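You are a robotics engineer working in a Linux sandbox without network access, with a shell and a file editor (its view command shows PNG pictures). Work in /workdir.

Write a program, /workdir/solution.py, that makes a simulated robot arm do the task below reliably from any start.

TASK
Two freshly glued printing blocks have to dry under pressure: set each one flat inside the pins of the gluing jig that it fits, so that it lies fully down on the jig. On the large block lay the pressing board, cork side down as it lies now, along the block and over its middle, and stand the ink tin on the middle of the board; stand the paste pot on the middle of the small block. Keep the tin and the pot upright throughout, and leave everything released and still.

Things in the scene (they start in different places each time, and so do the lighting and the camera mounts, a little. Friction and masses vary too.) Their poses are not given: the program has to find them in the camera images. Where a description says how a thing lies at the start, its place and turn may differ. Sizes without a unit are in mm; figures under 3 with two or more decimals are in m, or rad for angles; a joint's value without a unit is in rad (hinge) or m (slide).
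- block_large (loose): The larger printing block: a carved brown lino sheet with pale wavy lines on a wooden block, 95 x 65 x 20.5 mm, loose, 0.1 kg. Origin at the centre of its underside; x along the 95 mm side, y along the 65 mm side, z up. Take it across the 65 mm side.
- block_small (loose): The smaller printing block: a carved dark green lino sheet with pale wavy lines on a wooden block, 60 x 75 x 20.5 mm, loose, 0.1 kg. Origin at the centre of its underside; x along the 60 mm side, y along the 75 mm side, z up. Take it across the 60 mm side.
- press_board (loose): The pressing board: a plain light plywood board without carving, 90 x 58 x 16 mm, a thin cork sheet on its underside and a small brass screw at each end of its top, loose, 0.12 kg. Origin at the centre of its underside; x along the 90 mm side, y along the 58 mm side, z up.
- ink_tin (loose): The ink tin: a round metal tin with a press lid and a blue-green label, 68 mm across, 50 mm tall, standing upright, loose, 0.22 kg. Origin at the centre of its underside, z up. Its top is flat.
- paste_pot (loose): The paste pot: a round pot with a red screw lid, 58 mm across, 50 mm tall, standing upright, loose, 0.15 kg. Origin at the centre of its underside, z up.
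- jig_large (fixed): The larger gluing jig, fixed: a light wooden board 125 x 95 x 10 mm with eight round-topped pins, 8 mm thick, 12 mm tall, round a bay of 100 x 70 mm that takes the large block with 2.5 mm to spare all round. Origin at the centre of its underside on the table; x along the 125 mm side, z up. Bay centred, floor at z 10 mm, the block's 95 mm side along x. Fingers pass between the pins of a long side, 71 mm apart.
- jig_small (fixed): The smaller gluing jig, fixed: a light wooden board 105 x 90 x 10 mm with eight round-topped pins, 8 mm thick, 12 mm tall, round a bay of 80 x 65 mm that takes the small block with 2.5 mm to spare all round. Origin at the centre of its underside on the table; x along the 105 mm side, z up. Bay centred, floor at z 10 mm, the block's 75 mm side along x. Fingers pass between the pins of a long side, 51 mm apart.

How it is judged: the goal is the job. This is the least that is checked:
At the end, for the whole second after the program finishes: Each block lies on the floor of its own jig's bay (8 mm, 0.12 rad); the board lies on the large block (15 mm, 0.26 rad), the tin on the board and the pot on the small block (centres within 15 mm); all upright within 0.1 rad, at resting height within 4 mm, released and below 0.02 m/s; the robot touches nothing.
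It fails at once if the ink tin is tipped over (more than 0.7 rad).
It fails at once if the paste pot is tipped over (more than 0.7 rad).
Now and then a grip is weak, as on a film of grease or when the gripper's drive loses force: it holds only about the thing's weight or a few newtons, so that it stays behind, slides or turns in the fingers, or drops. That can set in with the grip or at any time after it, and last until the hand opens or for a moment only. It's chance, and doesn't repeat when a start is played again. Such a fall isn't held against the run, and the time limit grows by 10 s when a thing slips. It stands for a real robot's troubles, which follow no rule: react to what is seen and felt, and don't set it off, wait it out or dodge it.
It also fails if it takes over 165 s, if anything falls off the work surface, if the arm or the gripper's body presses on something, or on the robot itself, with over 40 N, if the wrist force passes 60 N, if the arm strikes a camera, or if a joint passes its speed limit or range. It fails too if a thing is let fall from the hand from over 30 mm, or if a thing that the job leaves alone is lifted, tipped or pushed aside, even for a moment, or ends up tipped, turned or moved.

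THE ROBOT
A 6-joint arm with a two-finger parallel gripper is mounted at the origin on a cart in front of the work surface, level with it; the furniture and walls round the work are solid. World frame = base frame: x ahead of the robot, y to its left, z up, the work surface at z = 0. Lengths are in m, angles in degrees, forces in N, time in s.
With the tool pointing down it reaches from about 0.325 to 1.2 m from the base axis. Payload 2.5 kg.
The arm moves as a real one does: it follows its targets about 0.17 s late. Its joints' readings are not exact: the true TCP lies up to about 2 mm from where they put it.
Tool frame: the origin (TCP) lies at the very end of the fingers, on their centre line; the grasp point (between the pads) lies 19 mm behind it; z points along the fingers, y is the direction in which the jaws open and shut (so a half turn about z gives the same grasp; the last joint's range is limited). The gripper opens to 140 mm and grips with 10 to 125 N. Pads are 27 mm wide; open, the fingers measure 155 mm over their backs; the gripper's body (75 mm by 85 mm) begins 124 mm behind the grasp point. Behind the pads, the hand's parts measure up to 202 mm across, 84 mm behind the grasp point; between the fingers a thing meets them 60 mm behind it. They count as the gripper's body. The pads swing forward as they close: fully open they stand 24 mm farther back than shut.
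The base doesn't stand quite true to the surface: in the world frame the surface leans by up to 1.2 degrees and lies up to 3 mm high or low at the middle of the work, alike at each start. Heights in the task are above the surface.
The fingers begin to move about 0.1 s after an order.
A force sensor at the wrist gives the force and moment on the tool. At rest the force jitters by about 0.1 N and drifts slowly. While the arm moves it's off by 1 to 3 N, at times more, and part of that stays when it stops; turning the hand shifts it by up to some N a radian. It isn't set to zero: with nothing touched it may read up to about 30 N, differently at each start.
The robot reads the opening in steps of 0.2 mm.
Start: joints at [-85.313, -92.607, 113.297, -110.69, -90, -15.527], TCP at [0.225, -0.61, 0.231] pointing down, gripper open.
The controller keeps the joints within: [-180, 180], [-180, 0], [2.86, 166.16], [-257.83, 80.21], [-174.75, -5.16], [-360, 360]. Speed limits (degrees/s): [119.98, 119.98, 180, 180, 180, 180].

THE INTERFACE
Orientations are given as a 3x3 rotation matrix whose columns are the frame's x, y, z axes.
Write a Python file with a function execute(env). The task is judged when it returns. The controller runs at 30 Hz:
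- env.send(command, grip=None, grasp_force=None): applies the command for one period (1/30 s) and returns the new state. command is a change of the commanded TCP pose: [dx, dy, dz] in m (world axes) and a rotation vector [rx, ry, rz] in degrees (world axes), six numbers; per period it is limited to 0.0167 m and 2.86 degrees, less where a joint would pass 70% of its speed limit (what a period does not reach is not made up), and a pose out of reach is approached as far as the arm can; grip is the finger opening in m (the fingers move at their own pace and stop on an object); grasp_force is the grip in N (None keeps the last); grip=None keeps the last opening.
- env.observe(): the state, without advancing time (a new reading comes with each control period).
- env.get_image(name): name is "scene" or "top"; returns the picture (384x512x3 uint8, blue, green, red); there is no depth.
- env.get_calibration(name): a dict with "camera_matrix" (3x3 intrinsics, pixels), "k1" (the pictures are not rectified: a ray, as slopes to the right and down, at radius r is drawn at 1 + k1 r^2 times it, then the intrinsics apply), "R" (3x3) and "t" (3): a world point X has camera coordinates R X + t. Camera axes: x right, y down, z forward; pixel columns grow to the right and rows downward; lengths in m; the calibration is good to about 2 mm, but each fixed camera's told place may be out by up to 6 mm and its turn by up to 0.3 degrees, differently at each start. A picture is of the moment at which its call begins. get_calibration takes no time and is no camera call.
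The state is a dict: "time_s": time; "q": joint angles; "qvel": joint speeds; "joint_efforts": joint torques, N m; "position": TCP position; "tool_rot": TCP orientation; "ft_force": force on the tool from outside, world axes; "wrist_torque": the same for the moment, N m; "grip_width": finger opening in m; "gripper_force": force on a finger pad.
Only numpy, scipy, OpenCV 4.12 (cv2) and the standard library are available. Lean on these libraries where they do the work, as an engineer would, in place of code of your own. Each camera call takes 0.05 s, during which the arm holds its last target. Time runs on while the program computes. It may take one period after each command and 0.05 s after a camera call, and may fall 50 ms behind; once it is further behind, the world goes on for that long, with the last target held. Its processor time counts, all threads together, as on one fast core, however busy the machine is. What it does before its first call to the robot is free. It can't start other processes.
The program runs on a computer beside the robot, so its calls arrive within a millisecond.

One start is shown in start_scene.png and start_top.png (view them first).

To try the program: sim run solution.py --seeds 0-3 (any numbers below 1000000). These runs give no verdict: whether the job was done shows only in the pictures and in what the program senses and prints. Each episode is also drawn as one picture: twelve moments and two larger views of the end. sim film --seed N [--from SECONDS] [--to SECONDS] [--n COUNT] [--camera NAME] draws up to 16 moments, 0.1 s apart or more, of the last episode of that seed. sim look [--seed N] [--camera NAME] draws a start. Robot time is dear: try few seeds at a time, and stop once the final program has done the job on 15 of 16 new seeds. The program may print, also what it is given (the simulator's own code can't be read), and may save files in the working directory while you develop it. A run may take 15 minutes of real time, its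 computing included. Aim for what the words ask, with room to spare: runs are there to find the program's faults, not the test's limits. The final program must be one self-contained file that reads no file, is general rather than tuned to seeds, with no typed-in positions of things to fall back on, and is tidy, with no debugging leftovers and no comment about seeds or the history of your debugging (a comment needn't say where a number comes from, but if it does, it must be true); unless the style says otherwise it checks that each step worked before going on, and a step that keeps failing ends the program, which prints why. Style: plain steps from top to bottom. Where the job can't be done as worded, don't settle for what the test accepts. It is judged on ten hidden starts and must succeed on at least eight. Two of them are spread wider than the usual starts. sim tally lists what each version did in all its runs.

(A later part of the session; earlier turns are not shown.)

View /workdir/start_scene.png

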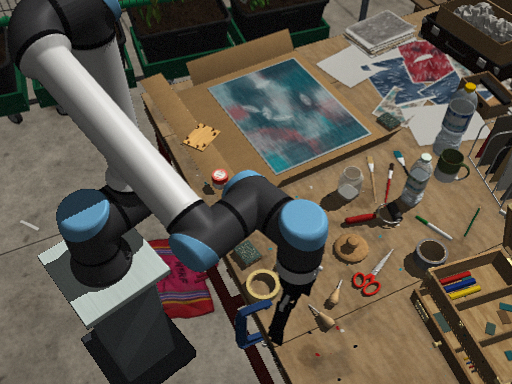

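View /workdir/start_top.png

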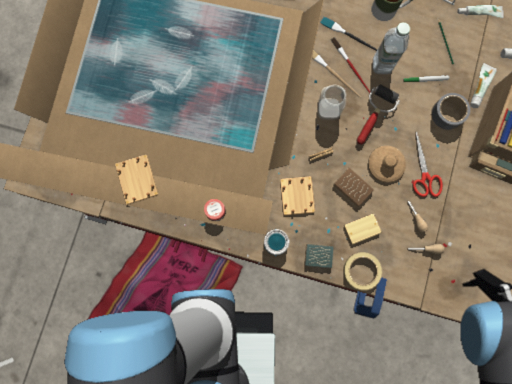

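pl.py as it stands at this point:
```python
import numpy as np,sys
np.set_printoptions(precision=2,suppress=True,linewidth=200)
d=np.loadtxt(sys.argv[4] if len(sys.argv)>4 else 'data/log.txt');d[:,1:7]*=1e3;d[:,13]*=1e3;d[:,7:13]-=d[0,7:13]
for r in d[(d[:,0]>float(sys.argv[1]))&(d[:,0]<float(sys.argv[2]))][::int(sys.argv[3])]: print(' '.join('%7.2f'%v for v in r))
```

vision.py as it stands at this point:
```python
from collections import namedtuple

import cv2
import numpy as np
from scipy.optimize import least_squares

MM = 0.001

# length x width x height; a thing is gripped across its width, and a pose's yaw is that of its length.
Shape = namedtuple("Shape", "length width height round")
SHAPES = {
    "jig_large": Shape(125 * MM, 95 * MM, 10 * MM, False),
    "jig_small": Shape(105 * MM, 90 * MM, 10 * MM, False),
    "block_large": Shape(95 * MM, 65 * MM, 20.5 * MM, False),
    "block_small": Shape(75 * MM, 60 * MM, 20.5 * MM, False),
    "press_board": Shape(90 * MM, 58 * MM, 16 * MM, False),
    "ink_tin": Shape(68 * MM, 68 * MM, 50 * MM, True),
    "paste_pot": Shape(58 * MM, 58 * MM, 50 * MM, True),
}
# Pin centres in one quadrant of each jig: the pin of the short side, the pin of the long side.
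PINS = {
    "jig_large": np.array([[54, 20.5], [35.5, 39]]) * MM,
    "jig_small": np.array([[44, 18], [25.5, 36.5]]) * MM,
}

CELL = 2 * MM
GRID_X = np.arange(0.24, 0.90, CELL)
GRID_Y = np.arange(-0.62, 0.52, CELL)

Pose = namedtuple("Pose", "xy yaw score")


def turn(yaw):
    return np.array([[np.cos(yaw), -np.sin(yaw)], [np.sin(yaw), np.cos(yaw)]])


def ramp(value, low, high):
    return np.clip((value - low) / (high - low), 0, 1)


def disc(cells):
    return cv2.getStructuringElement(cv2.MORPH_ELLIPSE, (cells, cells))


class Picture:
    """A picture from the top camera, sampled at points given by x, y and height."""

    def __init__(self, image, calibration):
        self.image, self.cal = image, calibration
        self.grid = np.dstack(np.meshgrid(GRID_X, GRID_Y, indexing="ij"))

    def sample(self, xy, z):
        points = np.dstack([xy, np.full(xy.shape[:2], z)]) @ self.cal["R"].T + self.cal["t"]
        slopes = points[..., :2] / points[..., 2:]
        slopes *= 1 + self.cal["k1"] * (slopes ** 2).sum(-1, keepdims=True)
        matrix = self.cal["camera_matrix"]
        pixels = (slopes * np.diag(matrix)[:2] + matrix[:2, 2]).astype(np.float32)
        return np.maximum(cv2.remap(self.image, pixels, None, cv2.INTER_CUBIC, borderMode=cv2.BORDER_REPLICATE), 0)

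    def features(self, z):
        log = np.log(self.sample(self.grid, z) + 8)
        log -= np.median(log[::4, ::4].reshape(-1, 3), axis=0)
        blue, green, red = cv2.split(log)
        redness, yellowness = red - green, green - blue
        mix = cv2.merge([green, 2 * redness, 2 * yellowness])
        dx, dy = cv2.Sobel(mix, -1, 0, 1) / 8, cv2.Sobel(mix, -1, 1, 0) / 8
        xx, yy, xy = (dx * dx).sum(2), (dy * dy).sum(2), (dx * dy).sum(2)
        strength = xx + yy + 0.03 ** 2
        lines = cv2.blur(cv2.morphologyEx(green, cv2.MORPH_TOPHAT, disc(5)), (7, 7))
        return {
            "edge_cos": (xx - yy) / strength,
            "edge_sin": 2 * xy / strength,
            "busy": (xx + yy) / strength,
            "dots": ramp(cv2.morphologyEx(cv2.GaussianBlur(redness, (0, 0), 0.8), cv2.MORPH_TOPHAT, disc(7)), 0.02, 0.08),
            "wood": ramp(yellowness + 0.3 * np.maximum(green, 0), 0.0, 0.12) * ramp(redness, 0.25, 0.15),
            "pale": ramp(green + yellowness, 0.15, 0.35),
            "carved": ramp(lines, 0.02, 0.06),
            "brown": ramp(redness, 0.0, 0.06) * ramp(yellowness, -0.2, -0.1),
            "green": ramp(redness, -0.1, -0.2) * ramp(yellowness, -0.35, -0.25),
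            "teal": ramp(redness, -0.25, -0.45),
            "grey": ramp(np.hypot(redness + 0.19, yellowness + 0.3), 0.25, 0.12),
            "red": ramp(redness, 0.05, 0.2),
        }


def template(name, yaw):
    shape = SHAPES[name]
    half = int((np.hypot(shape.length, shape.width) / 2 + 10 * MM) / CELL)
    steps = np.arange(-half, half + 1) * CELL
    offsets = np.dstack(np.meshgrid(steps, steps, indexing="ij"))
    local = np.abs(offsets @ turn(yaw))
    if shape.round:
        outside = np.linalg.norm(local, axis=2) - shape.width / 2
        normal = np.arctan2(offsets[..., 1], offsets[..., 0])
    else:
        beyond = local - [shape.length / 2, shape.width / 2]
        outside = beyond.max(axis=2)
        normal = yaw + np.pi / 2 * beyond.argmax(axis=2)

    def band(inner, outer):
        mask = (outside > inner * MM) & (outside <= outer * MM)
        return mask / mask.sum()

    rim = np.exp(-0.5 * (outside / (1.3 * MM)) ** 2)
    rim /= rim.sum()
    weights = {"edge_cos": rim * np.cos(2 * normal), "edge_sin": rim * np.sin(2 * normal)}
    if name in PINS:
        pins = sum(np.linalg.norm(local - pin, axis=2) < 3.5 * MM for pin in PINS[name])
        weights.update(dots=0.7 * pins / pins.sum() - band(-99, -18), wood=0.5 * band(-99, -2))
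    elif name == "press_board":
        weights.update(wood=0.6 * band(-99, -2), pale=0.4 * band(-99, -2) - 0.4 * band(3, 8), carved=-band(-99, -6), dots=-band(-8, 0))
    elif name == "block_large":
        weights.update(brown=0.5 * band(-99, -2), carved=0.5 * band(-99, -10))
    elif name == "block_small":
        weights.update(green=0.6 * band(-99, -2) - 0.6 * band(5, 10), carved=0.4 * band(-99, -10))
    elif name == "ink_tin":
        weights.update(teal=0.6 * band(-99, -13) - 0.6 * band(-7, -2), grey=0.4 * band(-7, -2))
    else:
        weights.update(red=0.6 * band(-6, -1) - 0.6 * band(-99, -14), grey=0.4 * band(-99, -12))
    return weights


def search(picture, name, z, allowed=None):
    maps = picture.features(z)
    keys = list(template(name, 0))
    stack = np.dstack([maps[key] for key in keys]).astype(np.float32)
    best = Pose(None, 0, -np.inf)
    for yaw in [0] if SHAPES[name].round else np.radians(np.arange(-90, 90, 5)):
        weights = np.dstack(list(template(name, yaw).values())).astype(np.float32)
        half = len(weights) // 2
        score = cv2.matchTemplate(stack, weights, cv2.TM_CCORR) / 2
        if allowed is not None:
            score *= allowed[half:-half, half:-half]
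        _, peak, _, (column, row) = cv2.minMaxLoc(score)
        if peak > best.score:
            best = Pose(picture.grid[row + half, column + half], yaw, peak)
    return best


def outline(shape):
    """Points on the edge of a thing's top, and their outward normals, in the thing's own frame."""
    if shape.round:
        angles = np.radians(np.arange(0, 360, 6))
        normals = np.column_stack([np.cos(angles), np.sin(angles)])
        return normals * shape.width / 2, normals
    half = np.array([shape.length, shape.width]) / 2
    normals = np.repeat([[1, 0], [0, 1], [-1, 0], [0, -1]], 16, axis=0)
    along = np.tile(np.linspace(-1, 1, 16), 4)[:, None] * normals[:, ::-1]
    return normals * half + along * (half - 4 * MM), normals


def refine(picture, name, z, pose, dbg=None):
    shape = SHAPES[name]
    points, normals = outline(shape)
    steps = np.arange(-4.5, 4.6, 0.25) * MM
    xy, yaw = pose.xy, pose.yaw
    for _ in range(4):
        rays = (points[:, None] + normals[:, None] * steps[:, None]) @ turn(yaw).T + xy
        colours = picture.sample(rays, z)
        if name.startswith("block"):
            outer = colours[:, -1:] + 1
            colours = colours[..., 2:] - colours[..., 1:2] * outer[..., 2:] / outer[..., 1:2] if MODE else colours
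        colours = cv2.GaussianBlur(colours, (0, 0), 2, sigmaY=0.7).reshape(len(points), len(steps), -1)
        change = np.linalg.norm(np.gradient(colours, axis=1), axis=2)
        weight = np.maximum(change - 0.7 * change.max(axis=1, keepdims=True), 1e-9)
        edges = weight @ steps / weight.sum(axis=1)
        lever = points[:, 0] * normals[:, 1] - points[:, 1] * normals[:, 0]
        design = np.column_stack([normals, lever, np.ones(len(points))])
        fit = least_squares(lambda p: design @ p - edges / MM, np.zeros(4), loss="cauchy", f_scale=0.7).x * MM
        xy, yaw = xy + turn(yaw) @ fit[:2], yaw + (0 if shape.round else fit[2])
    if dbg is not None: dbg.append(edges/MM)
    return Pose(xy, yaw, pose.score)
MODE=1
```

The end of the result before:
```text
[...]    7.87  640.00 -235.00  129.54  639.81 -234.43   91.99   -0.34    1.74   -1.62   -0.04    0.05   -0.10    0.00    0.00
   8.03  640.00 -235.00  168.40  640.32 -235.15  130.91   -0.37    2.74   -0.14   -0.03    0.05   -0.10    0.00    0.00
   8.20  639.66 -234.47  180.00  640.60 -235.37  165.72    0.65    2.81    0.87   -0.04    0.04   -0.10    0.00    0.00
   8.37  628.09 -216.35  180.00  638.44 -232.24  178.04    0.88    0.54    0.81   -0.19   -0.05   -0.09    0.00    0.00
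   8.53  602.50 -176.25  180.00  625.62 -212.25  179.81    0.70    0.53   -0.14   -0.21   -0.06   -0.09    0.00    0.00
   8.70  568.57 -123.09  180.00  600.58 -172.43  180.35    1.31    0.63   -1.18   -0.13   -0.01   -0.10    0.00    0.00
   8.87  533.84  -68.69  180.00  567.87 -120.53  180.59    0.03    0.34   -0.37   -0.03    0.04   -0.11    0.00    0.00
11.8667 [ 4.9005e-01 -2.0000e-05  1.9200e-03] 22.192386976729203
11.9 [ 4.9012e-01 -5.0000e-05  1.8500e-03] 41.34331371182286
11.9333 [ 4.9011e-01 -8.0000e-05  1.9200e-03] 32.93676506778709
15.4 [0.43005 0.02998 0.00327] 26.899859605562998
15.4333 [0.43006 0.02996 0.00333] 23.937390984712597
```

```bash
cd /workdir; cat > solution.py <<'E'
"""Set two printing blocks in their gluing jigs and weight them down.

The top camera finds the things. Its calibration is too coarse for the jigs, so the shut fingers
first feel the floor and the pins of both jigs, which gives the surface's lean and the camera's
error. Then each thing is picked up, set down by feel, and checked with the camera.
"""
from collections import namedtuple

import cv2
import numpy as np
from scipy.optimize import least_squares
from scipy.spatial.transform import Rotation

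MM = 0.001
RATE = 30
UP = np.array([0.0, 0.0, 1.0])

# A thing is gripped across its width; a pose's yaw is the direction of its length.
Shape = namedtuple("Shape", "length width height round")
SHAPES = {
    "jig_large": Shape(125 * MM, 95 * MM, 10 * MM, False),
    "jig_small": Shape(105 * MM, 90 * MM, 10 * MM, False),
    "block_large": Shape(95 * MM, 65 * MM, 20.5 * MM, False),
    "block_small": Shape(75 * MM, 60 * MM, 20.5 * MM, False),
    "press_board": Shape(90 * MM, 58 * MM, 16 * MM, False),
    "ink_tin": Shape(68 * MM, 68 * MM, 50 * MM, True),
    "paste_pot": Shape(58 * MM, 58 * MM, 50 * MM, True),
}
# Centres of the two pins at one corner of each jig's bay.
PINS = {
    "jig_large": np.array([[54, 20.5], [35.5, 39]]) * MM,
    "jig_small": np.array([[44, 18], [25.5, 36.5]]) * MM,
}
PIN_HEIGHT = 12 * MM
PIN_TO_TCP = 10.9 * MM       # from a pin's centre to the TCP when a shut finger's back touches it

CELL = 2 * MM                # the part of the surface that is searched, as a grid
GRID = np.dstack(np.meshgrid(np.arange(0.24, 0.90, CELL), np.arange(-0.62, 0.52, CELL), indexing="ij"))
MIN_SCORE = 0.55

TRAVEL_HEIGHT = 0.15         # of the empty hand
CLUTTER_HEIGHT = 50 * MM     # allowed for the tools that lie among the things
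CARRY_MARGIN = 20 * MM
FINGER_ROOM = 7 * MM         # on each side of a thing
GRIP_FORCE = 25
TOUCH_FORCE = 2.5
TOUCH_SPEED = 5 * MM
TRIES = 5

# base is the height of the thing's underside above the surface.
Pose = namedtuple("Pose", "xy yaw base")


class Failure(Exception):
    """A step cannot be done; the message says why."""


# ---------------------------------------------------------------- geometry

def turn(yaw):
    return np.array([[np.cos(yaw), -np.sin(yaw)], [np.sin(yaw), np.cos(yaw)]])


def within_quarter_turn(angle):
    return (angle + np.pi / 2) % np.pi - np.pi / 2


def top_of(name, pose):
    return pose.base + SHAPES[name].height


def distance_to(name, pose, points):
    """How far points lie outside a thing's outline (negative inside)."""
    shape = SHAPES[name]
    local = np.abs((points - pose.xy) @ turn(pose.yaw))
    if shape.round:
        return np.linalg.norm(local, axis=-1) - shape.width / 2
    return (local - [shape.length / 2, shape.width / 2]).max(axis=-1)


def outline(shape):
    """Points on the edge of a thing's top, and their outward normals, in the thing's own frame."""
    if shape.round:
        angles = np.radians(np.arange(0, 360, 6))
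        normals = np.column_stack([np.cos(angles), np.sin(angles)])
        return normals * shape.width / 2, normals
    half = np.array([shape.length, shape.width]) / 2
    normals = np.repeat([[1, 0], [0, 1], [-1, 0], [0, -1]], 16, axis=0)
    along = np.tile(np.linspace(-1, 1, 16), 4)[:, None] * normals[:, ::-1]
    return normals * half + along * (half - 4 * MM), normals


class Surface:
    """The work surface, as the plane z = slope . xy + level."""

    def __init__(self):
        self.slope, self.level = np.zeros(2), 0.0

    def z(self, xy):
        return xy @ self.slope + self.level

    def point(self, xy, height):
        return np.append(xy, self.z(xy) + height)

    def height(self, point):
        return point[2] - self.z(point[:2])


# ---------------------------------------------------------------- seeing

def ramp(value, low, high):
    return np.clip((value - low) / (high - low), 0, 1)


def small_peaks(image, cells):
    return cv2.morphologyEx(image, cv2.MORPH_TOPHAT, cv2.getStructuringElement(cv2.MORPH_ELLIPSE, (cells, cells)))


class Camera:
    """The top camera's last picture, sampled on planes parallel to the surface."""

    def __init__(self, env, surface):
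        self.env, self.surface = env, surface
        self.calibration = env.get_calibration("top")
        self.correction = np.eye(2, 3)   # takes the arm's x, y to the camera's x, y
        self.image = None

    def take_picture(self):
        self.image = np.mean([self.env.get_image("top") for _ in range(3)], axis=0, dtype=np.float32)

    def sample(self, xy, height):
        points = np.dstack([cv2.transform(xy, self.correction), self.surface.z(xy) + height])
        rays = points @ self.calibration["R"].T + self.calibration["t"]
        slopes = rays[..., :2] / rays[..., 2:]
        slopes *= 1 + self.calibration["k1"] * (slopes ** 2).sum(axis=-1, keepdims=True)
        matrix = self.calibration["camera_matrix"]
        pixels = (slopes * np.diag(matrix)[:2] + matrix[:2, 2]).astype(np.float32)
        return np.maximum(cv2.remap(self.image, pixels, None, cv2.INTER_CUBIC, borderMode=cv2.BORDER_REPLICATE), 0)

    def features(self, height):
        """Maps over GRID. They use colour ratios against the table, which light and shade hardly change."""
        log = np.log(self.sample(GRID, height) + 8)
        log -= np.median(log[::4, ::4].reshape(-1, 3), axis=0)
        blue, green, red = cv2.split(log)
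        redness, yellowness = red - green, green - blue
        mix = cv2.merge([green, 2 * redness, 2 * yellowness])
        dx, dy = cv2.Sobel(mix, -1, 0, 1) / 8, cv2.Sobel(mix, -1, 1, 0) / 8
        xx, yy, xy = (dx * dx).sum(axis=2), (dy * dy).sum(axis=2), (dx * dy).sum(axis=2)
        strength = xx + yy + 0.03 ** 2
        return {
            "edge": (xx + yy) / strength,
            "edge_cos": (xx - yy) / strength,
            "edge_sin": 2 * xy / strength,
            "dots": ramp(small_peaks(cv2.GaussianBlur(redness, (0, 0), 0.8), 7), 0.02, 0.08),
            "carved": ramp(cv2.blur(small_peaks(green, 5), (7, 7)), 0.02, 0.06),
            "wood": ramp(yellowness + 0.3 * np.maximum(green, 0), 0.0, 0.12) * ramp(redness, 0.25, 0.15),
            "pale": ramp(green + yellowness, 0.15, 0.35),
            "brown": ramp(redness, 0.0, 0.06) * ramp(yellowness, -0.2, -0.1),
            "green": ramp(redness, -0.1, -0.2) * ramp(yellowness, -0.35, -0.25),
            "teal": ramp(redness, -0.25, -0.45),
            "grey": ramp(np.hypot(redness + 0.19, yellowness + 0.3), 0.25, 0.12),
            "red": ramp(redness, 0.05, 0.2),
        }


def template(name, yaw):
    """Weights on the feature maps that describe a thing's top. A perfect match scores about 1."""
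    shape = SHAPES[name]
    half = int((np.hypot(shape.length, shape.width) / 2 + 10 * MM) / CELL)
    steps = np.arange(-half, half + 1) * CELL
    offsets = np.dstack(np.meshgrid(steps, steps, indexing="ij"))
    local = np.abs(offsets @ turn(yaw))
    outside = distance_to(name, Pose(np.zeros(2), yaw, 0), offsets)
    if shape.round:
        normal = np.arctan2(offsets[..., 1], offsets[..., 0])
    else:
        normal = yaw + np.pi / 2 * (local - [shape.length / 2, shape.width / 2]).argmax(axis=2)

    def band(outer, inner=-np.inf):
        mask = (outside > inner * MM) & (outside <= outer * MM)
        return mask / mask.sum()

    rim = np.exp(-0.5 * (outside / (1.3 * MM)) ** 2)
    rim *= 0.5 / rim.sum()
    weights = {"edge_cos": rim * np.cos(2 * normal), "edge_sin": rim * np.sin(2 * normal)}
    if name in PINS:
        pins = sum(np.linalg.norm(local - pin, axis=2) < 3.5 * MM for pin in PINS[name])
        weights.update(dots=0.35 * pins / pins.sum() - 0.5 * band(-18), wood=0.25 * band(-2))
    elif name == "press_board":
        weights.update(wood=0.3 * band(-2), pale=0.2 * (band(-2) - band(8, 3)),
                       carved=-0.5 * band(-6), dots=-0.5 * band(0, -8))
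    elif name == "block_large":
        weights.update(brown=0.25 * band(-2), carved=0.25 * band(-10))
    elif name == "block_small":
        weights.update(green=0.3 * (band(-2) - band(10, 5)), carved=0.2 * band(-10))
    elif name == "ink_tin":
        weights.update(teal=0.3 * (band(-13) - band(-2, -7)), grey=0.2 * band(-2, -7))
    else:
        weights.update(red=0.3 * (band(-1, -6) - band(-14)), grey=0.2 * band(-12))
    return weights


def search(camera, name, base, allowed):
    """The best match for a thing with its centre on an allowed cell of GRID, and the match's score."""
    maps = camera.features(base + SHAPES[name].height)
    layers = template(name, 0)
    half = len(layers["edge_cos"]) // 2
    left, top, width, height = cv2.boundingRect(allowed.astype(np.uint8))
    window = np.s_[max(top - half, 0):top + height + half, max(left - half, 0):left + width + half]
    stack = np.dstack([maps[key][window] for key in layers]).astype(np.float32)
    centres, mask = (array[window][half:-half, half:-half] for array in (GRID, allowed))
    best, best_score = None, 0
    for yaw in [0] if SHAPES[name].round else np.radians(np.arange(-90, 90, 5)):
        weights = np.dstack(list(template(name, yaw).values())).astype(np.float32)
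        _, score, _, (column, row) = cv2.minMaxLoc(cv2.matchTemplate(stack, weights, cv2.TM_CCORR) * mask)
        if score > best_score:
            best, best_score = Pose(centres[row, column], yaw, base), score
    return best, best_score


def fit_outline(camera, name, pose):
    """Refine a pose to a fraction of a pixel from the edges of the thing's top."""
    shape = SHAPES[name]
    points, normals = outline(shape)
    steps = np.arange(-4.5, 4.6, 0.25) * MM
    levers = points[:, 0] * normals[:, 1] - points[:, 1] * normals[:, 0]
    design = np.column_stack([normals, levers, np.ones(len(points))])   # shift, turn, growth
    for _ in range(4):
        rays = (points[:, None] + normals[:, None] * steps[:, None]) @ turn(pose.yaw).T + pose.xy
        colours = camera.sample(rays, top_of(name, pose))
        if name.startswith("block"):
            # This mix of red and green is zero on the ground, lit or shaded, so only the lino shows.
            ground = colours[:, -1:] + 1
            colours = colours[..., 2] - colours[..., 1] * ground[..., 2] / ground[..., 1]
        colours = np.atleast_3d(cv2.GaussianBlur(colours, (0, 0), 2, sigmaY=0.7))
        change = np.linalg.norm(np.gradient(colours, axis=1), axis=2)
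        peaks = np.maximum(change - 0.7 * change.max(axis=1, keepdims=True), 1e-9)
        edges = peaks @ steps / peaks.sum(axis=1)
        fit = least_squares(lambda p: design @ p - edges / MM, np.zeros(4), loss="cauchy", f_scale=0.7).x * MM
        pose = Pose(pose.xy + turn(pose.yaw) @ fit[:2], pose.yaw + (0 if shape.round else fit[2]), pose.base)
    return pose


def find_near(camera, name, xy, base, radius):
    """A thing's pose if it is seen within radius of xy, else None."""
    pose, score = search(camera, name, base, np.linalg.norm(GRID - xy, axis=2) < radius)
    print("  near", name, round(score, 2))#DBG
    return fit_outline(camera, name, pose) if score > MIN_SCORE else None


def find(camera, name, avoid):
    """A thing's pose anywhere on the surface but on the things in avoid."""
    allowed = np.ones(GRID.shape[:2], bool)
    for other, pose in avoid.items():
        allowed &= distance_to(other, pose, GRID) > 0
    pose, score = search(camera, name, 0.0, allowed)
    print("  find", name, round(score, 2), pose)#DBG
    if score < MIN_SCORE:
        raise Failure(f"{name} is not to be seen lying right way up")
    return fit_outline(camera, name, pose)


# ---------------------------------------------------------------- moving

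class Arm:
    """The arm with its hand pointing at the surface. At yaw 0 the jaws open along y."""

    def __init__(self, env, surface):
        self.env, self.surface = env, surface
        self.state = env.observe()
        self.position = np.array(self.state["position"])
        self.rotation = Rotation.from_matrix(self.state["tool_rot"])
        self.yaw = np.arctan2(self.state["tool_rot"][1][0], self.state["tool_rot"][0][0])
        self.lookout, self.start_yaw = self.position, self.yaw

    def step(self, position, rotation, grip=None):
        command = [*(position - self.position), *(rotation * self.rotation.inv()).as_rotvec(degrees=True)]
        self.state = self.env.send(command, grip=grip, grasp_force=GRIP_FORCE)
        self.position, self.rotation = position, rotation
        s=self.state;LOG.write(' '.join('%.5f'%v for v in [s['time_s'],*self.position,*s['position'],*s['ft_force'],*s['wrist_torque'],s['grip_width'],s['gripper_force']])+'\n');LOG.flush()#DBG

    def wait(self, seconds, grip=None):
        for _ in range(max(round(seconds * RATE), 1)):
            self.step(self.position, self.rotation, grip)

    def move(self, xy, height, yaw=None, speed=0.45, go_on=lambda: True):
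        """Go smoothly to a height above the surface, or until go_on() turns false. yaw counts modulo a half turn."""
        start, way = self.position, self.surface.point(xy, height) - self.position
        swing = 0 if yaw is None else within_quarter_turn(yaw - self.yaw)
        if abs(self.yaw + swing - self.start_yaw) > 1.25 * np.pi:   # keep the last joint within its range
            swing -= np.copysign(np.pi, swing)
        slope_x, slope_y = self.surface.slope
        upright = Rotation.from_rotvec([slope_y, -slope_x, 0])
        lean = (upright * Rotation.from_euler("xz", [np.pi, self.yaw]) * self.rotation.inv()).as_rotvec()
        start_yaw, start_rotation = self.yaw, self.rotation
        length = np.linalg.norm(way)
        seconds = max(1.57 * length / speed, 1.6 * abs(swing), 1.9 * np.sqrt(length), 0.2)
        for share in (1 - np.cos(np.linspace(0, np.pi, int(seconds * RATE) + 2)[1:])) / 2:
            self.yaw = start_yaw + share * swing
            spin = Rotation.from_rotvec(share * swing * upright.apply(UP))
            self.step(start + share * way, spin * Rotation.from_rotvec(share * lean) * start_rotation)
            if not go_on():
                return

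    def rise(self, height, **options):
        self.move(self.position[:2], height, **options)

    def feel(self, direction, distance, speed):
        """Creep along a direction. Returns where the TCP was on touching something, or None."""
        self.wait(0.35)
        start, idle = self.position, np.array(self.state["ft_force"])
        for count in range(1, int((distance / speed + 0.25) * RATE)):
            self.step(start + direction * min(count * speed / RATE, distance), self.rotation)
            if (idle - self.state["ft_force"]) @ direction > TOUCH_FORCE:
                contact = np.array(self.state["position"])
                self.step(self.position + direction * ((contact - self.position) @ direction - 0.7 * MM), self.rotation)
                return contact
        return None

    def feel_down(self, lowest, speed=TOUCH_SPEED):
        """Creep down, at most to a height above the surface. Returns the height of a touch, or None."""
        contact = self.feel(-UP, max(self.surface.height(self.position) - lowest, 0), speed)
        return None if contact is None else self.surface.height(contact)

    def holds(self, name):
        return abs(self.state["grip_width"] - SHAPES[name].width) < 5 * MM


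def look(arm, camera):
    """Take the arm out of the camera's view and take a picture."""
    arm.rise(TRAVEL_HEIGHT)
    arm.move(arm.lookout[:2], arm.surface.height(arm.lookout))
    arm.wait(0.2)
    camera.take_picture()
    cv2.imwrite('data/%s_%03d.png'%(TAG,arm.state['time_s']),camera.image.round().astype(np.uint8))#DBG


# ---------------------------------------------------------------- the steps of the job

def feel_jig(arm, name, seen):
    """Feel a jig with the shut fingers. Returns its centre and three points of its floor, or None."""
    floor_height = SHAPES[name].height
    arm.wait(0, grip=0.0)
    arm.move(seen.xy, TRAVEL_HEIGHT, seen.yaw + np.pi / 4)
    arm.rise(floor_height + 12 * MM)
    floor = arm.feel_down(floor_height - 12 * MM)
    if floor is None:
        return None
    floor_points = [arm.surface.point(seen.xy, floor)]
    arm.rise(floor + 4 * MM)

    # The two pins at a corner lie on a diagonal and the back of a finger cannot pass between
    # them, so they feel like a wall. Two such walls at right angles fix the centre.
    centre = seen.xy
    for side in (-1, 1):
        normal = turn(seen.yaw) @ [1, side] / np.sqrt(2)
        wall = turn(seen.yaw) @ (PINS[name].mean(axis=0) * [1, side]) - normal * PIN_TO_TCP
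        arm.move(centre + wall - normal * 20 * MM, floor + 4 * MM, seen.yaw - side * np.pi / 4)
        contact = arm.feel(np.append(normal, 0), 40 * MM, 18 * MM)
        if contact is None:
            return None
        centre = centre + normal * ((contact[:2] - wall - centre) @ normal)
        arm.move(centre, floor + 4 * MM)

    for end in (-1, 1):
        xy = centre + turn(seen.yaw) @ [end * (PINS[name][0, 0] - 23 * MM), 0]
        arm.move(xy, floor + 2.5 * MM)
        touch = arm.feel_down(floor - 3 * MM)
        if touch is None:
            return None
        floor_points.append(arm.surface.point(xy, touch))
        arm.rise(floor + 2.5 * MM)
    return centre, floor_points


def calibrate(arm, camera, surface):
    """Find and feel both jigs; set the surface's plane and the camera's correction. Returns the jigs' poses."""
    seen = {}
    for name in PINS:
        seen[name] = find(camera, name, avoid=seen)
    names = sorted(seen, key=lambda name: np.linalg.norm(seen[name].xy - arm.lookout[:2]))

    centres, floor_points = [], []
    for name in names:
        for _ in range(2):
            felt = feel_jig(arm, name, seen[name])
            arm.rise(TRAVEL_HEIGHT)
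            if felt is not None:
                break
        else:
            raise Failure(f"the fingers do not find the floor and pins of {name}")
        centres.append(felt[0])
        floor_points += felt[1]

    points = np.array(floor_points) - SHAPES["jig_large"].height * UP
    plane = np.linalg.lstsq(np.column_stack([points[:, :2], np.ones(len(points))]), points[:, 2], rcond=None)[0]
    surface.slope, surface.level = plane[:2], plane[2]
    if max(abs(surface.height(point)) for point in points) > 1.5 * MM:
        raise Failure("the floors of the jigs do not lie in one plane")

    seen_centres = [fit_outline(camera, name, seen[name]).xy for name in names]
    camera.correction = cv2.estimateAffinePartial2D(np.array(centres), np.array(seen_centres))[0]
    if np.abs(camera.correction[:, :2] - np.eye(2)).max() > 0.025:
        raise Failure("the jigs as felt and as seen do not agree")
    print('plane',plane,[round(surface.height(p)*1e3,2) for p in points],'shift',(np.array(centres)-seen_centres)*1e3,camera.correction[0,:2],arm.state['time_s'])#DBG
    return {name: fit_outline(camera, name, seen[name]._replace(xy=centre))._replace(xy=centre)
            for name, centre in zip(names, centres)}


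def freest_yaw(camera, name, things):
    """The hand's yaw at which the fingers have the most room beside a round thing."""
    pose, radius = things[name], SHAPES[name].width / 2
    near = np.linalg.norm(GRID - pose.xy, axis=2) < radius + 60 * MM
    points, clutter = GRID[near], camera.features(pose.base + 10 * MM)["edge"][near]
    for other, other_pose in things.items():
        if other != name and top_of(other, other_pose) > pose.base + 5 * MM:
            clutter = clutter + 2 * (distance_to(other, other_pose, points) < 3 * MM)

    def cost(yaw):
        along, across = np.abs((points - pose.xy) @ turn(yaw)).T
        weight = (along < 20 * MM) * (across > radius + 3 * MM) * np.exp((radius - across) / (20 * MM))
        return weight @ clutter / weight.sum()

    return min(np.radians(np.arange(-90, 90, 10)), key=cost)


def grip_height(name):
    """The TCP's height above a thing's underside while it is held."""
    return 10 * MM if SHAPES[name].round else 2.5 * MM


def pick_up(arm, camera, name, things):
    """Close the fingers on a thing. Returns whether they hold it."""
    shape, pose = SHAPES[name], things[name]
    yaw = freest_yaw(camera, name, things) if shape.round else pose.yaw
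    arm.wait(0, grip=shape.width + 2 * FINGER_ROOM)
    arm.move(pose.xy, TRAVEL_HEIGHT, yaw)
    arm.rise(top_of(name, pose), speed=0.25)
    if arm.feel_down(pose.base + grip_height(name), 15 * MM) is not None:
        print(f"{name}: the fingers met something on the way down")
        return False
    arm.wait(0.6, grip=shape.width - 12 * MM)
    print('  gripped',name,arm.state['grip_width'],arm.state['gripper_force'],arm.state['time_s'])#DBG
    return arm.holds(name)


def carry(arm, name, goal, things):
    """Take the held thing over its goal, clear of what stands on the way. Returns whether it is still held."""
    route = np.linspace(things[name].xy, goal.xy, 40)
    tops = [top_of(other, pose) for other, pose in things.items()
            if other != name and distance_to(other, pose, route).min() < 90 * MM]
    height = max([CLUTTER_HEIGHT, things[name].base, *tops]) + CARRY_MARGIN + grip_height(name)

    def held():
        return arm.holds(name)

    arm.rise(height, speed=0.2, go_on=held)
    if held():
        arm.move(goal.xy, height, None if SHAPES[name].round else goal.yaw, speed=0.3, go_on=held)
    return held()


def set_down(arm, name, goal):
    """Lower the held thing until it touches. Returns whether it did so at its resting height."""
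    resting = goal.base + grip_height(name)
    # A thing that has slid in the fingers hangs lower, by its own height at most.
    arm.rise(min(resting + SHAPES[name].height, arm.surface.height(arm.position)), speed=0.2)
    last_part = PIN_HEIGHT if name.startswith("block") else 4 * MM
    arm.feel_down(resting + last_part, 20 * MM)
    touch = arm.feel_down(resting - 4 * MM, 7 * MM)
    print('  set',name,None if touch is None else round((touch-resting)*1e3,2),arm.state['grip_width'],arm.state['gripper_force'],arm.state['time_s'])#DBG
    return arm.holds(name) and touch is not None and abs(touch - resting) < 2 * MM


def let_go(arm, name):
    arm.wait(0.15)
    arm.wait(0.5, grip=SHAPES[name].width + 2 * FINGER_ROOM)


def is_at(name, pose, goal):
    """Whether a thing lies on its goal, as seen from above."""
    if pose is None:
        return False
    shift = np.abs((pose.xy - goal.xy) @ turn(goal.yaw)).max()
    twist = 0 if SHAPES[name].round else abs(within_quarter_turn(pose.yaw - goal.yaw))
    print('  at',name,((pose.xy - goal.xy) @ turn(goal.yaw)*1e3).round(2),np.degrees(twist).round(2))#DBG
    return shift < (4 * MM if name.startswith("block") else 5 * MM) and twist < 0.09


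def find_again(arm, camera, name, pose, things):
    """Find a thing that went astray; if it may lie on something, feel how high it is."""
    if pose is None:
        pose = find(camera, name, avoid={})
    rim = outline(SHAPES[name])[0] @ turn(pose.yaw).T + pose.xy
    under = [top_of(other, other_pose) + (PIN_HEIGHT if other in PINS else 0) for other, other_pose in things.items()
             if other != name and distance_to(other, other_pose, rim).min() < 0]
    if not under:
        return find_near(camera, name, pose.xy, 0.0, 25 * MM) or pose._replace(base=0.0)
    pose = find_near(camera, name, pose.xy, max(under), 25 * MM) or pose
    height = SHAPES[name].height
    arm.wait(0, grip=0.0)
    arm.move(pose.xy, TRAVEL_HEIGHT)
    arm.rise(max(under) + height + 6 * MM, speed=0.25)
    touch = arm.feel_down(height - 3 * MM, 7 * MM)
    if touch is None:
        raise Failure(f"{name} is not where it is seen")
    arm.rise(touch + 30 * MM)
    return find_near(camera, name, pose.xy, touch - height, 20 * MM) or pose._replace(base=touch - height)


def put_on(arm, camera, things, name, support):
    """Put a thing on the middle of its support, along it, and make sure that it is there."""
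    goal = things[support]._replace(base=top_of(support, things[support]))
    things[name] = find_near(camera, name, things[name].xy, 0.0, 20 * MM) or find_again(arm, camera, name, None, things)
    for _ in range(TRIES):
        seated = pick_up(arm, camera, name, things) and carry(arm, name, goal, things) and set_down(arm, name, goal)
        let_go(arm, name)
        look(arm, camera)
        pose = find_near(camera, name, goal.xy, goal.base, 20 * MM)
        if not (seated and is_at(name, pose, goal)):
            pose = find_again(arm, camera, name, pose, things)
        things[name] = pose
        if is_at(name, pose, goal) and abs(pose.base - goal.base) < 2 * MM:
            print(f"{name} lies on {support}")
            return
        print(f"{name} is not on {support} yet")
    raise Failure(f"{name} would not go on {support} in {TRIES} tries")


def execute(env):
    global LOG,TAG;TAG='%05d'%(abs(env.get_calibration('top')['t'][0])*1e6%1e5);print('TAG',TAG);LOG=open('data/log%s.txt'%TAG,'w')#DBG
    surface = Surface()
    arm = Arm(env, surface)
    camera = Camera(env, surface)
    try:
        camera.take_picture()
        import pickle;pickle.dump((camera.image,camera.calibration),open('data/start%s.pkl'%TAG,'wb'))#DBG
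        things = calibrate(arm, camera, surface)
        for name in ("block_large", "block_small", "ink_tin", "paste_pot", "press_board"):
            things[name] = find(camera, name, avoid=things)

        put_on(arm, camera, things, "block_large", "jig_large")
        put_on(arm, camera, things, "block_small", "jig_small")
        put_on(arm, camera, things, "press_board", "block_large")
        put_on(arm, camera, things, "paste_pot", "block_small")
        put_on(arm, camera, things, "ink_tin", "press_board")
        print("Both blocks are drying under pressure.")
    except Failure as failure:
        print(f"Stopped: {failure}")
    arm.rise(max(TRAVEL_HEIGHT, surface.height(arm.position)))
    arm.wait(0.3)
E
cp solution.py dev.py; sim run dev.py --seeds 1
```

```text
seed 1: ran (122.23 s, 5.93 s of it while the program computed)
  peaks (forces smoothed over 0.04 s; joint_speed as a share of its limit): {'wrist_N': 14.45, 'joint_speed': 0.52}
  printed:
    TAG 90675
      find jig_large 0.81 Pose(xy=array([0.574, 0.262]), yaw=np.float64(0.3490658503988659), base=0.0)
      find jig_small 0.93 Pose(xy=array([ 0.646, -0.3  ]), yaw=np.float64(-0.08726646259971647), base=0.0)
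    plane [-0.0171442   0.00989753  0.01033196] [np.float64(-0.09), np.float64(0.05), np.float64(0.04), np.float64(-0.08), np.float64(0.05), np.float64(0.03)] shift [[ 4.52390659 -8.6930388 ]
     [ 4.63141527 -7.53248872]] [ 9.97995313e-01 -4.53890544e-04] 37.4667
      find block_large 0.89 Pose(xy=array([ 0.526, -0.342]), yaw=np.float64(1.4835298641951802), base=0.0)
      find block_small 0.91 Pose(xy=array([ 0.418, -0.088]), yaw=np.float64(0.4363323129985824), base=0.0)
      find ink_tin 0.92 Pose(xy=array([0.456, 0.092]), yaw=0, base=0.0)
      find paste_pot 0.93 Pose(xy=array([ 0.516, -0.204]), yaw=0, base=0.0)
      find press_board 0.93 Pose(xy=array([ 0.38 , -0.286]), yaw=np.float64(-0.8726646259971648), base=0.0)
      near block_large 0.89
      gripped block_large 0.063662 26.07518434524536 46.1
      set block_large 0.27 0.063662 26.424601078033447 53.4
      near block_large 0.78
      at block_large [1.93 0.45] 0.11
      at block_large [1.93 0.45] 0.11
    block_large lies on jig_large
      near block_small 0.91
      gripped block_small 0.058624 26.473314464092255 63.7833
      set block_small 0.04 0.058624 26.823161244392395 69.65
      near block_small 0.87
      at block_small [0.11 0.25] 0.1
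      at block_small [0.11 0.25] 0.1
    block_small lies on jig_small
      near press_board 0.93
      gripped press_board 0.056563 25.69920301437378 77.7083
      set press_board -0.29 0.056563 25.972892940044403 83.875
      near press_board 0.78
      at press_board [-0.72 -0.54] 0.06
      at press_board [-0.72 -0.54] 0.06
    press_board lies on block_large
      near paste_pot 0.93
      gripped paste_pot 0.057021 25.177420377731323 95.2417
      set paste_pot -0.26 0.057021 25.911717241633596 100.375
      near paste_pot 0.89
      at paste_pot [-0.23 -0.34] 0.0
      at paste_pot [-0.23 -0.34] 0.0
    paste_pot lies on block_small
      near ink_tin 0.92
      gripped ink_tin 0.066868 25.570907592773438 111.05
      set ink_tin -0.19 0.066868 26.444390416145325 115.5167
      near ink_tin 0.9
      at ink_tin [-0.85 -0.45] 0.0
      at ink_tin [-0.85 -0.45] 0.0
    ink_tin lies on press_board
    Both blocks are drying under pressure.
seed 1 drawn, picture: /workdir/pics/film_7_1.png
1 run
```

View /workdir/pics/film_7_1.png

```bash
cd /workdir; python3 pl.py 0 56 12 data/log90675.txt | cut -c1-8,33-80,105-; python3 -c "
import cv2,glob,numpy as np
f=sorted(glob.glob('data/90675_*'));a=cv2.imread(f[0]);b=cv2.imread(f[-1])
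z=lambda a:cv2.resize(a,None,fx=10,fy=10,interpolation=cv2.INTER_CUBIC)
cv2.imwrite('/tmp/a.png',np.hstack([z(a[145:210,105:170]),z(b[145:210,105:170]),z(b[120:185,300:365])]))"
```

View /tmp/a.png

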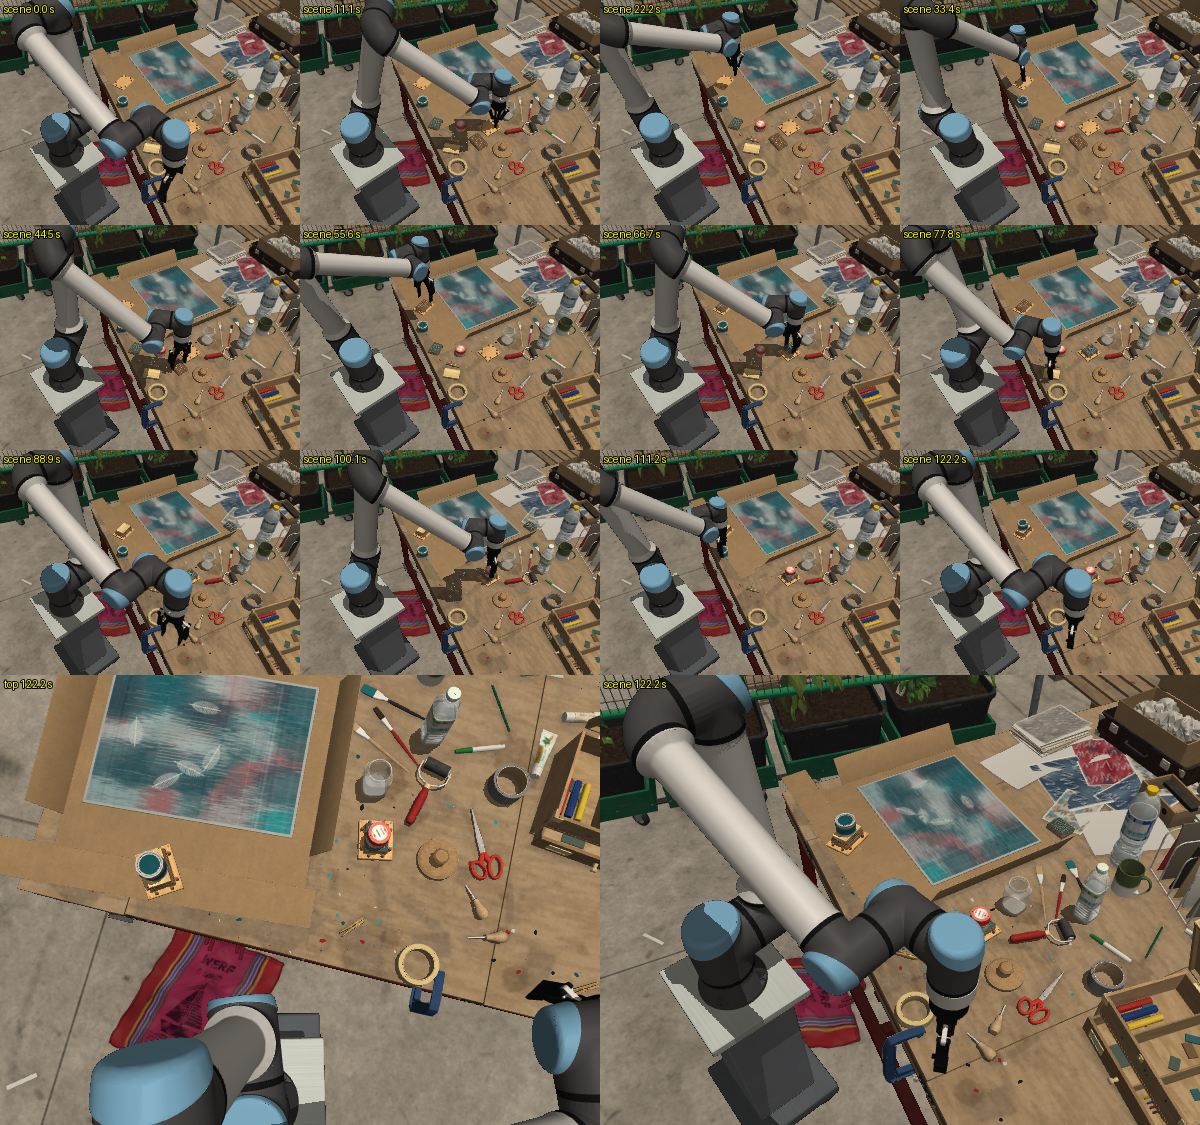

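```text
   2.03  224.57 -610.01  231.22    0.00    0.00    0.00  139.92    0.00
   2.43  242.29 -597.15  227.85   -1.50   -1.74    0.02   59.31    0.00
   2.83  329.50 -533.66  211.08   -0.40   -0.91    0.83    0.00    0.00
   3.23  459.45 -438.33  186.07   -0.06    0.51   -1.75    0.00    0.00
   3.63  579.16 -349.32  162.95   -0.22    0.26   -1.90    0.00    0.00
   4.03  640.24 -303.31  150.94   -0.96    1.28   -0.48    0.00    0.00
   4.43  645.74 -300.09   97.36   -1.53   -0.33    1.19    0.00    0.00
   4.83  644.90 -299.43   24.92   -1.59    0.10   -0.53    0.00    0.00
   5.23  645.20 -299.63   21.64   -1.52    0.27    0.11    0.00    0.00
   5.63  645.17 -299.58   19.63   -1.51    0.19    0.10    0.00    0.00
   6.03  645.18 -299.59   17.65   -1.74   -0.20    0.28    0.00    0.00
   6.43  645.20 -299.63   15.69   -1.57    0.27    0.22    0.00    0.00
   6.83  645.14 -299.60   13.63   -1.63    0.12   -0.24    0.00    0.00
   7.23  645.17 -299.61   11.66   -1.60   -0.19   -0.11    0.00    0.00
   7.63  645.20 -299.61    9.68   -1.75    0.04    0.04    0.00    0.00
   8.03  645.20 -299.60    7.67   -1.60    0.01    0.10    0.00    0.00
   8.43  645.29 -299.66    6.29   -3.57    1.47    3.86    0.00    1.87
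   8.83  649.72 -301.85   10.04   -1.57   -0.23    0.09    0.00    0.00
   9.23  657.59 -305.78   10.22   -1.61    0.10    0.14    0.00    0.00
   9.63  661.33 -309.96   10.23   -1.77    0.02    0.03    0.00    0.00
  10.03  666.05 -315.38   10.24   -1.51   -0.09   -0.05    0.00    0.00
  10.43  670.79 -320.78   10.23   -1.60    0.04    0.43    0.00    0.00
  10.83  675.53 -326.18   10.23   -1.94    0.46    0.15    0.00    0.00
  11.23  676.56 -327.69   10.22   -0.88   -0.35    0.35   -0.00    0.00
  11.63  653.40 -308.52   10.26   -2.25    0.05    0.01   -0.00    0.00
  12.03  653.15 -307.24   10.22   -1.20   -0.09    0.13   -0.00    0.00
  12.43  655.45 -306.46   10.24   -1.86   -0.22    0.22   -0.00    0.00
  12.83  658.53 -305.40   10.21   -2.01    0.87    0.23   -0.00    0.00
  13.23  661.72 -304.30   10.27   -1.14    1.38    0.17   -0.00    0.00
  13.63  664.15 -303.43   10.22   -1.99    1.46   -0.22   -0.00    0.00
  14.03  665.31 -303.06   10.23   -2.02    1.82   -0.04   -0.00    0.00
  14.43  665.64 -302.80   10.22   -2.22    1.96   -0.11   -0.00    0.00
  14.83  670.42 -298.62   10.22   -2.01    1.91    0.04   -0.00    0.00
  15.23  675.81 -293.88   10.21   -2.29    1.96   -0.17   -0.00    0.00
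  15.63  678.37 -291.57   10.19   -1.57    1.90   -0.10   -0.00    0.07
  16.03  651.04 -307.64   10.12   -1.88    1.39    0.06   -0.00    0.00
  16.43  630.29 -307.50    8.74   -2.12    1.88    0.07   -0.00    0.00
  16.83  629.70 -307.55    7.88   -1.97    1.94   -0.24   -0.00    0.00
  17.23  629.72 -307.56    6.70   -2.02    1.90   -0.09    0.00    0.00
  17.63  639.50 -308.17    8.68   -3.41    1.69   -0.06    0.00    0.00
  18.03  670.81 -310.26    8.69   -1.93    2.05    0.02    0.00    0.00
  18.43  671.60 -310.24    7.84   -2.11    1.81    0.09    0.00    0.00
  18.83  671.61 -310.27    5.89   -2.25    2.04    0.63    0.00    0.30
  19.23  671.58 -310.26    8.28   -1.68    1.62   -0.42    0.00    0.00
  19.63  671.82 -310.47   71.70   -2.47    1.10    0.16    0.00    0.00
  20.03  672.02 -310.36  147.11   -2.38    1.70    0.65    0.00    0.00
  20.43  668.12 -289.60  150.02   -1.31    2.19   -0.99    0.00    0.00
  20.83  657.67 -228.08  150.06   -2.18    0.22    0.80    0.00    0.00
  21.23  641.76 -134.21  150.11   -3.74    0.05   -1.34    0.00    0.00
  21.63  622.68  -22.95  150.04   -1.21   -0.13   -0.31    0.00    0.00
  22.03  603.49   88.04  150.04   -1.97    0.49   -0.53    0.00    0.00
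  22.43  587.17  181.20  150.01   -0.55   -0.23    0.45    0.00    0.00
  22.83  576.52  241.81  150.01   -1.17    0.73    0.65    0.00    0.00
  23.23  573.39  261.25  146.30   -0.89   -0.20    1.71    0.00    0.00
  23.63  573.50  261.82   62.46   -2.20   -0.74   -1.18    0.00    0.00
  24.03  572.84  261.69   22.56   -0.90   -0.08   -0.06    0.00    0.00
  24.43  572.94  261.73   20.98   -1.16   -0.24    0.04    0.00    0.00
  24.83  572.98  261.71   19.02   -1.13   -0.04    0.01    0.00    0.00
  25.23  573.01  261.72   17.04   -1.05   -0.20    0.22    0.00    0.00
  25.63  572.95  261.74   14.98   -1.10   -0.34    0.14    0.00    0.00
  26.03  572.99  261.71   13.02   -3.81   -1.34    7.55    0.00    3.67
  26.43  573.72  261.63   16.40   -2.00   -0.34   -0.20    0.00    0.00
  26.83  596.22  261.19   17.04   -1.23   -0.13    0.19    0.00    0.00
  27.23  599.45  259.99   17.02   -1.19   -0.12    0.16    0.00    0.00
  27.63  605.80  256.72   17.04   -1.04   -0.24   -0.10    0.00    0.00
  28.03  612.16  253.48   17.01   -0.98    0.04    0.07    0.00    0.00
  28.43  618.60  250.15   17.05   -1.16   -0.51   -0.20    0.00    0.00
  28.83  619.69  249.11   17.00    0.23   -0.21    0.16   -0.00    0.00
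  29.23  582.10  257.81   17.05   -2.17    0.03   -0.33   -0.00    0.00
  29.63  580.83  259.28   17.05   -0.54   -0.48   -0.11   -0.00    0.00
  30.03  584.01  261.70   17.04   -1.14    0.10   -0.10   -0.00    0.00
  30.43  588.51  265.03   17.05   -1.06    0.10    0.14   -0.00    0.00
  30.83  593.16  268.51   17.03   -2.72    0.02   -0.05   -0.00    0.00
  31.23  596.87  271.26   17.04   -2.44    1.75    0.51   -0.00    0.00
  31.63  598.75  272.69   17.05   -2.00    1.47   -0.19   -0.00    0.00
  32.03  598.98  272.94   17.02   -2.52    1.23   -0.04   -0.00    0.00
  32.43  601.72  278.23   17.03   -2.43    1.76   -0.27   -0.00    0.00
  32.83  605.01  284.64   17.05   -2.33    1.31    0.15   -0.00    0.00
  33.23  596.11  274.62   17.10   -1.78    1.23    1.10   -0.00    0.00
  33.63  566.33  250.14   16.56   -1.59    1.35    0.91   -0.00    0.00
  34.03  547.74  244.00   15.54   -2.17    1.25   -0.10   -0.00    0.00
  34.43  547.53  243.90   14.37   -2.17    1.28    0.02   -0.00    0.00
  34.83  547.45  243.91   13.93   -2.32    1.21   -0.01    0.00    0.00
  35.23  565.49  249.71   15.57   -4.33    0.86    0.12    0.00    0.00
  35.63  605.36  262.41   15.54   -1.70    1.20   -0.11    0.00    0.00
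  36.03  606.50  262.78   14.78   -2.42    1.42    0.07    0.00    0.00
  36.43  606.48  262.81   12.82   -2.24    1.19    0.11    0.00    0.00
  36.83  606.49  262.79   14.64   -2.47    1.09   -0.22    0.00    0.00
  37.23  606.74  262.86   70.61   -2.72    0.57   -0.32    0.00    0.00
  40.93  606.49  262.38  150.03   -2.32    1.82    0.10   13.97    0.00
  41.33  600.57  216.16  149.88   -1.62    2.62    1.10   79.01    0.00
  41.73  584.18   86.07  149.57   -3.18    3.66    0.41   79.01    0.00
  42.13  561.77  -86.11  148.91   -3.13    2.18    0.81   79.01    0.00
  42.53  540.34 -242.74  148.36   -0.46    3.16    1.51   79.01    0.00
  42.93  527.70 -331.39  148.04   -1.61    1.34   -0.52   79.01    0.00
  43.33  526.39 -343.05  121.21   -1.91    2.73    1.30   79.01    0.00
  43.73  526.04 -342.80   37.48   -1.45    2.32   -0.21   79.01    0.00
  44.13  525.93 -342.71   18.60   -1.20    2.50    0.12   79.01    0.00
  44.53  525.99 -342.76   14.37   -0.90    2.60    0.11   79.01    0.00
  44.93  525.98 -342.78    8.38   -1.02    2.41   -0.06   79.01    0.00
  45.33  526.01 -342.77    2.39   -1.29    2.63    0.03   79.01    0.00
  45.73  526.11 -342.92    0.62   -0.92    2.03    3.29   63.66   26.14
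  46.13  526.14 -342.95    0.66   -1.27    2.49    3.29   63.66   26.08
  46.53  525.97 -342.75   33.86   -1.59    3.04   -0.24   63.66   25.77
  46.93  526.28 -340.24   69.69   -1.67    2.53   -0.37   63.66   25.78
  47.33  529.28 -305.11   70.68   -1.22    1.64    0.30   63.66   25.77
  47.73  535.99 -229.84   71.39   -2.75    3.43   -0.51   63.66   25.77
  48.13  545.11 -125.83   72.24   -1.43    0.80   -0.62   63.66   25.77
  48.53  555.15   -9.31   73.18   -1.35    1.07   -0.32   63.66   25.77
  48.93  564.51  101.70   74.16   -1.82    1.96   -1.13   63.66   25.77
  49.33  571.85  190.02   74.98   -2.64    0.77   -0.65   63.66   25.77
  49.73  576.00  241.99   75.29   -1.81    0.11   -0.79   63.66   25.78
  50.13  577.28  253.24   62.48   -1.96    0.23   -0.40   63.66   25.77
  50.53  576.80  253.30   36.29   -1.82    0.27   -0.72   63.66   25.78
  50.93  576.89  253.34   31.75   -1.60    0.66   -0.27   63.66   25.78
  51.33  576.90  253.34   27.47   -2.06    0.35   -0.67   63.66   25.78
  51.73  576.93  253.35   26.98   -2.08    0.44   -0.64   63.66   25.78
  52.13  576.93  253.37   24.34   -2.08    0.16   -0.74   63.66   25.78
  52.53  576.90  253.35   21.54   -1.95    0.29   -0.51   63.66   25.78
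  52.93  576.91  253.36   18.73   -1.88    0.43   -0.64   63.66   25.78
  53.33  576.89  253.34   15.92   -2.01    0.25   -0.45   63.66   25.78
  53.73  576.99  253.36   16.38   -2.08    0.43    0.26   78.78    0.00
  54.13  576.92  253.33   16.58   -2.10    0.05   -0.36   79.01    0.00
  54.53  577.33  253.36   77.25   -1.53    0.06   -0.21   79.01    0.00
  54.93  577.23  252.79  150.09   -1.96    0.13    0.58   79.01    0.00
  55.33  563.29  219.40  156.04   -0.68    1.31    0.64   79.01    0.00
  55.73  526.94  128.68  164.50   -2.83    0.40   -0.72   79.01    0.00
```

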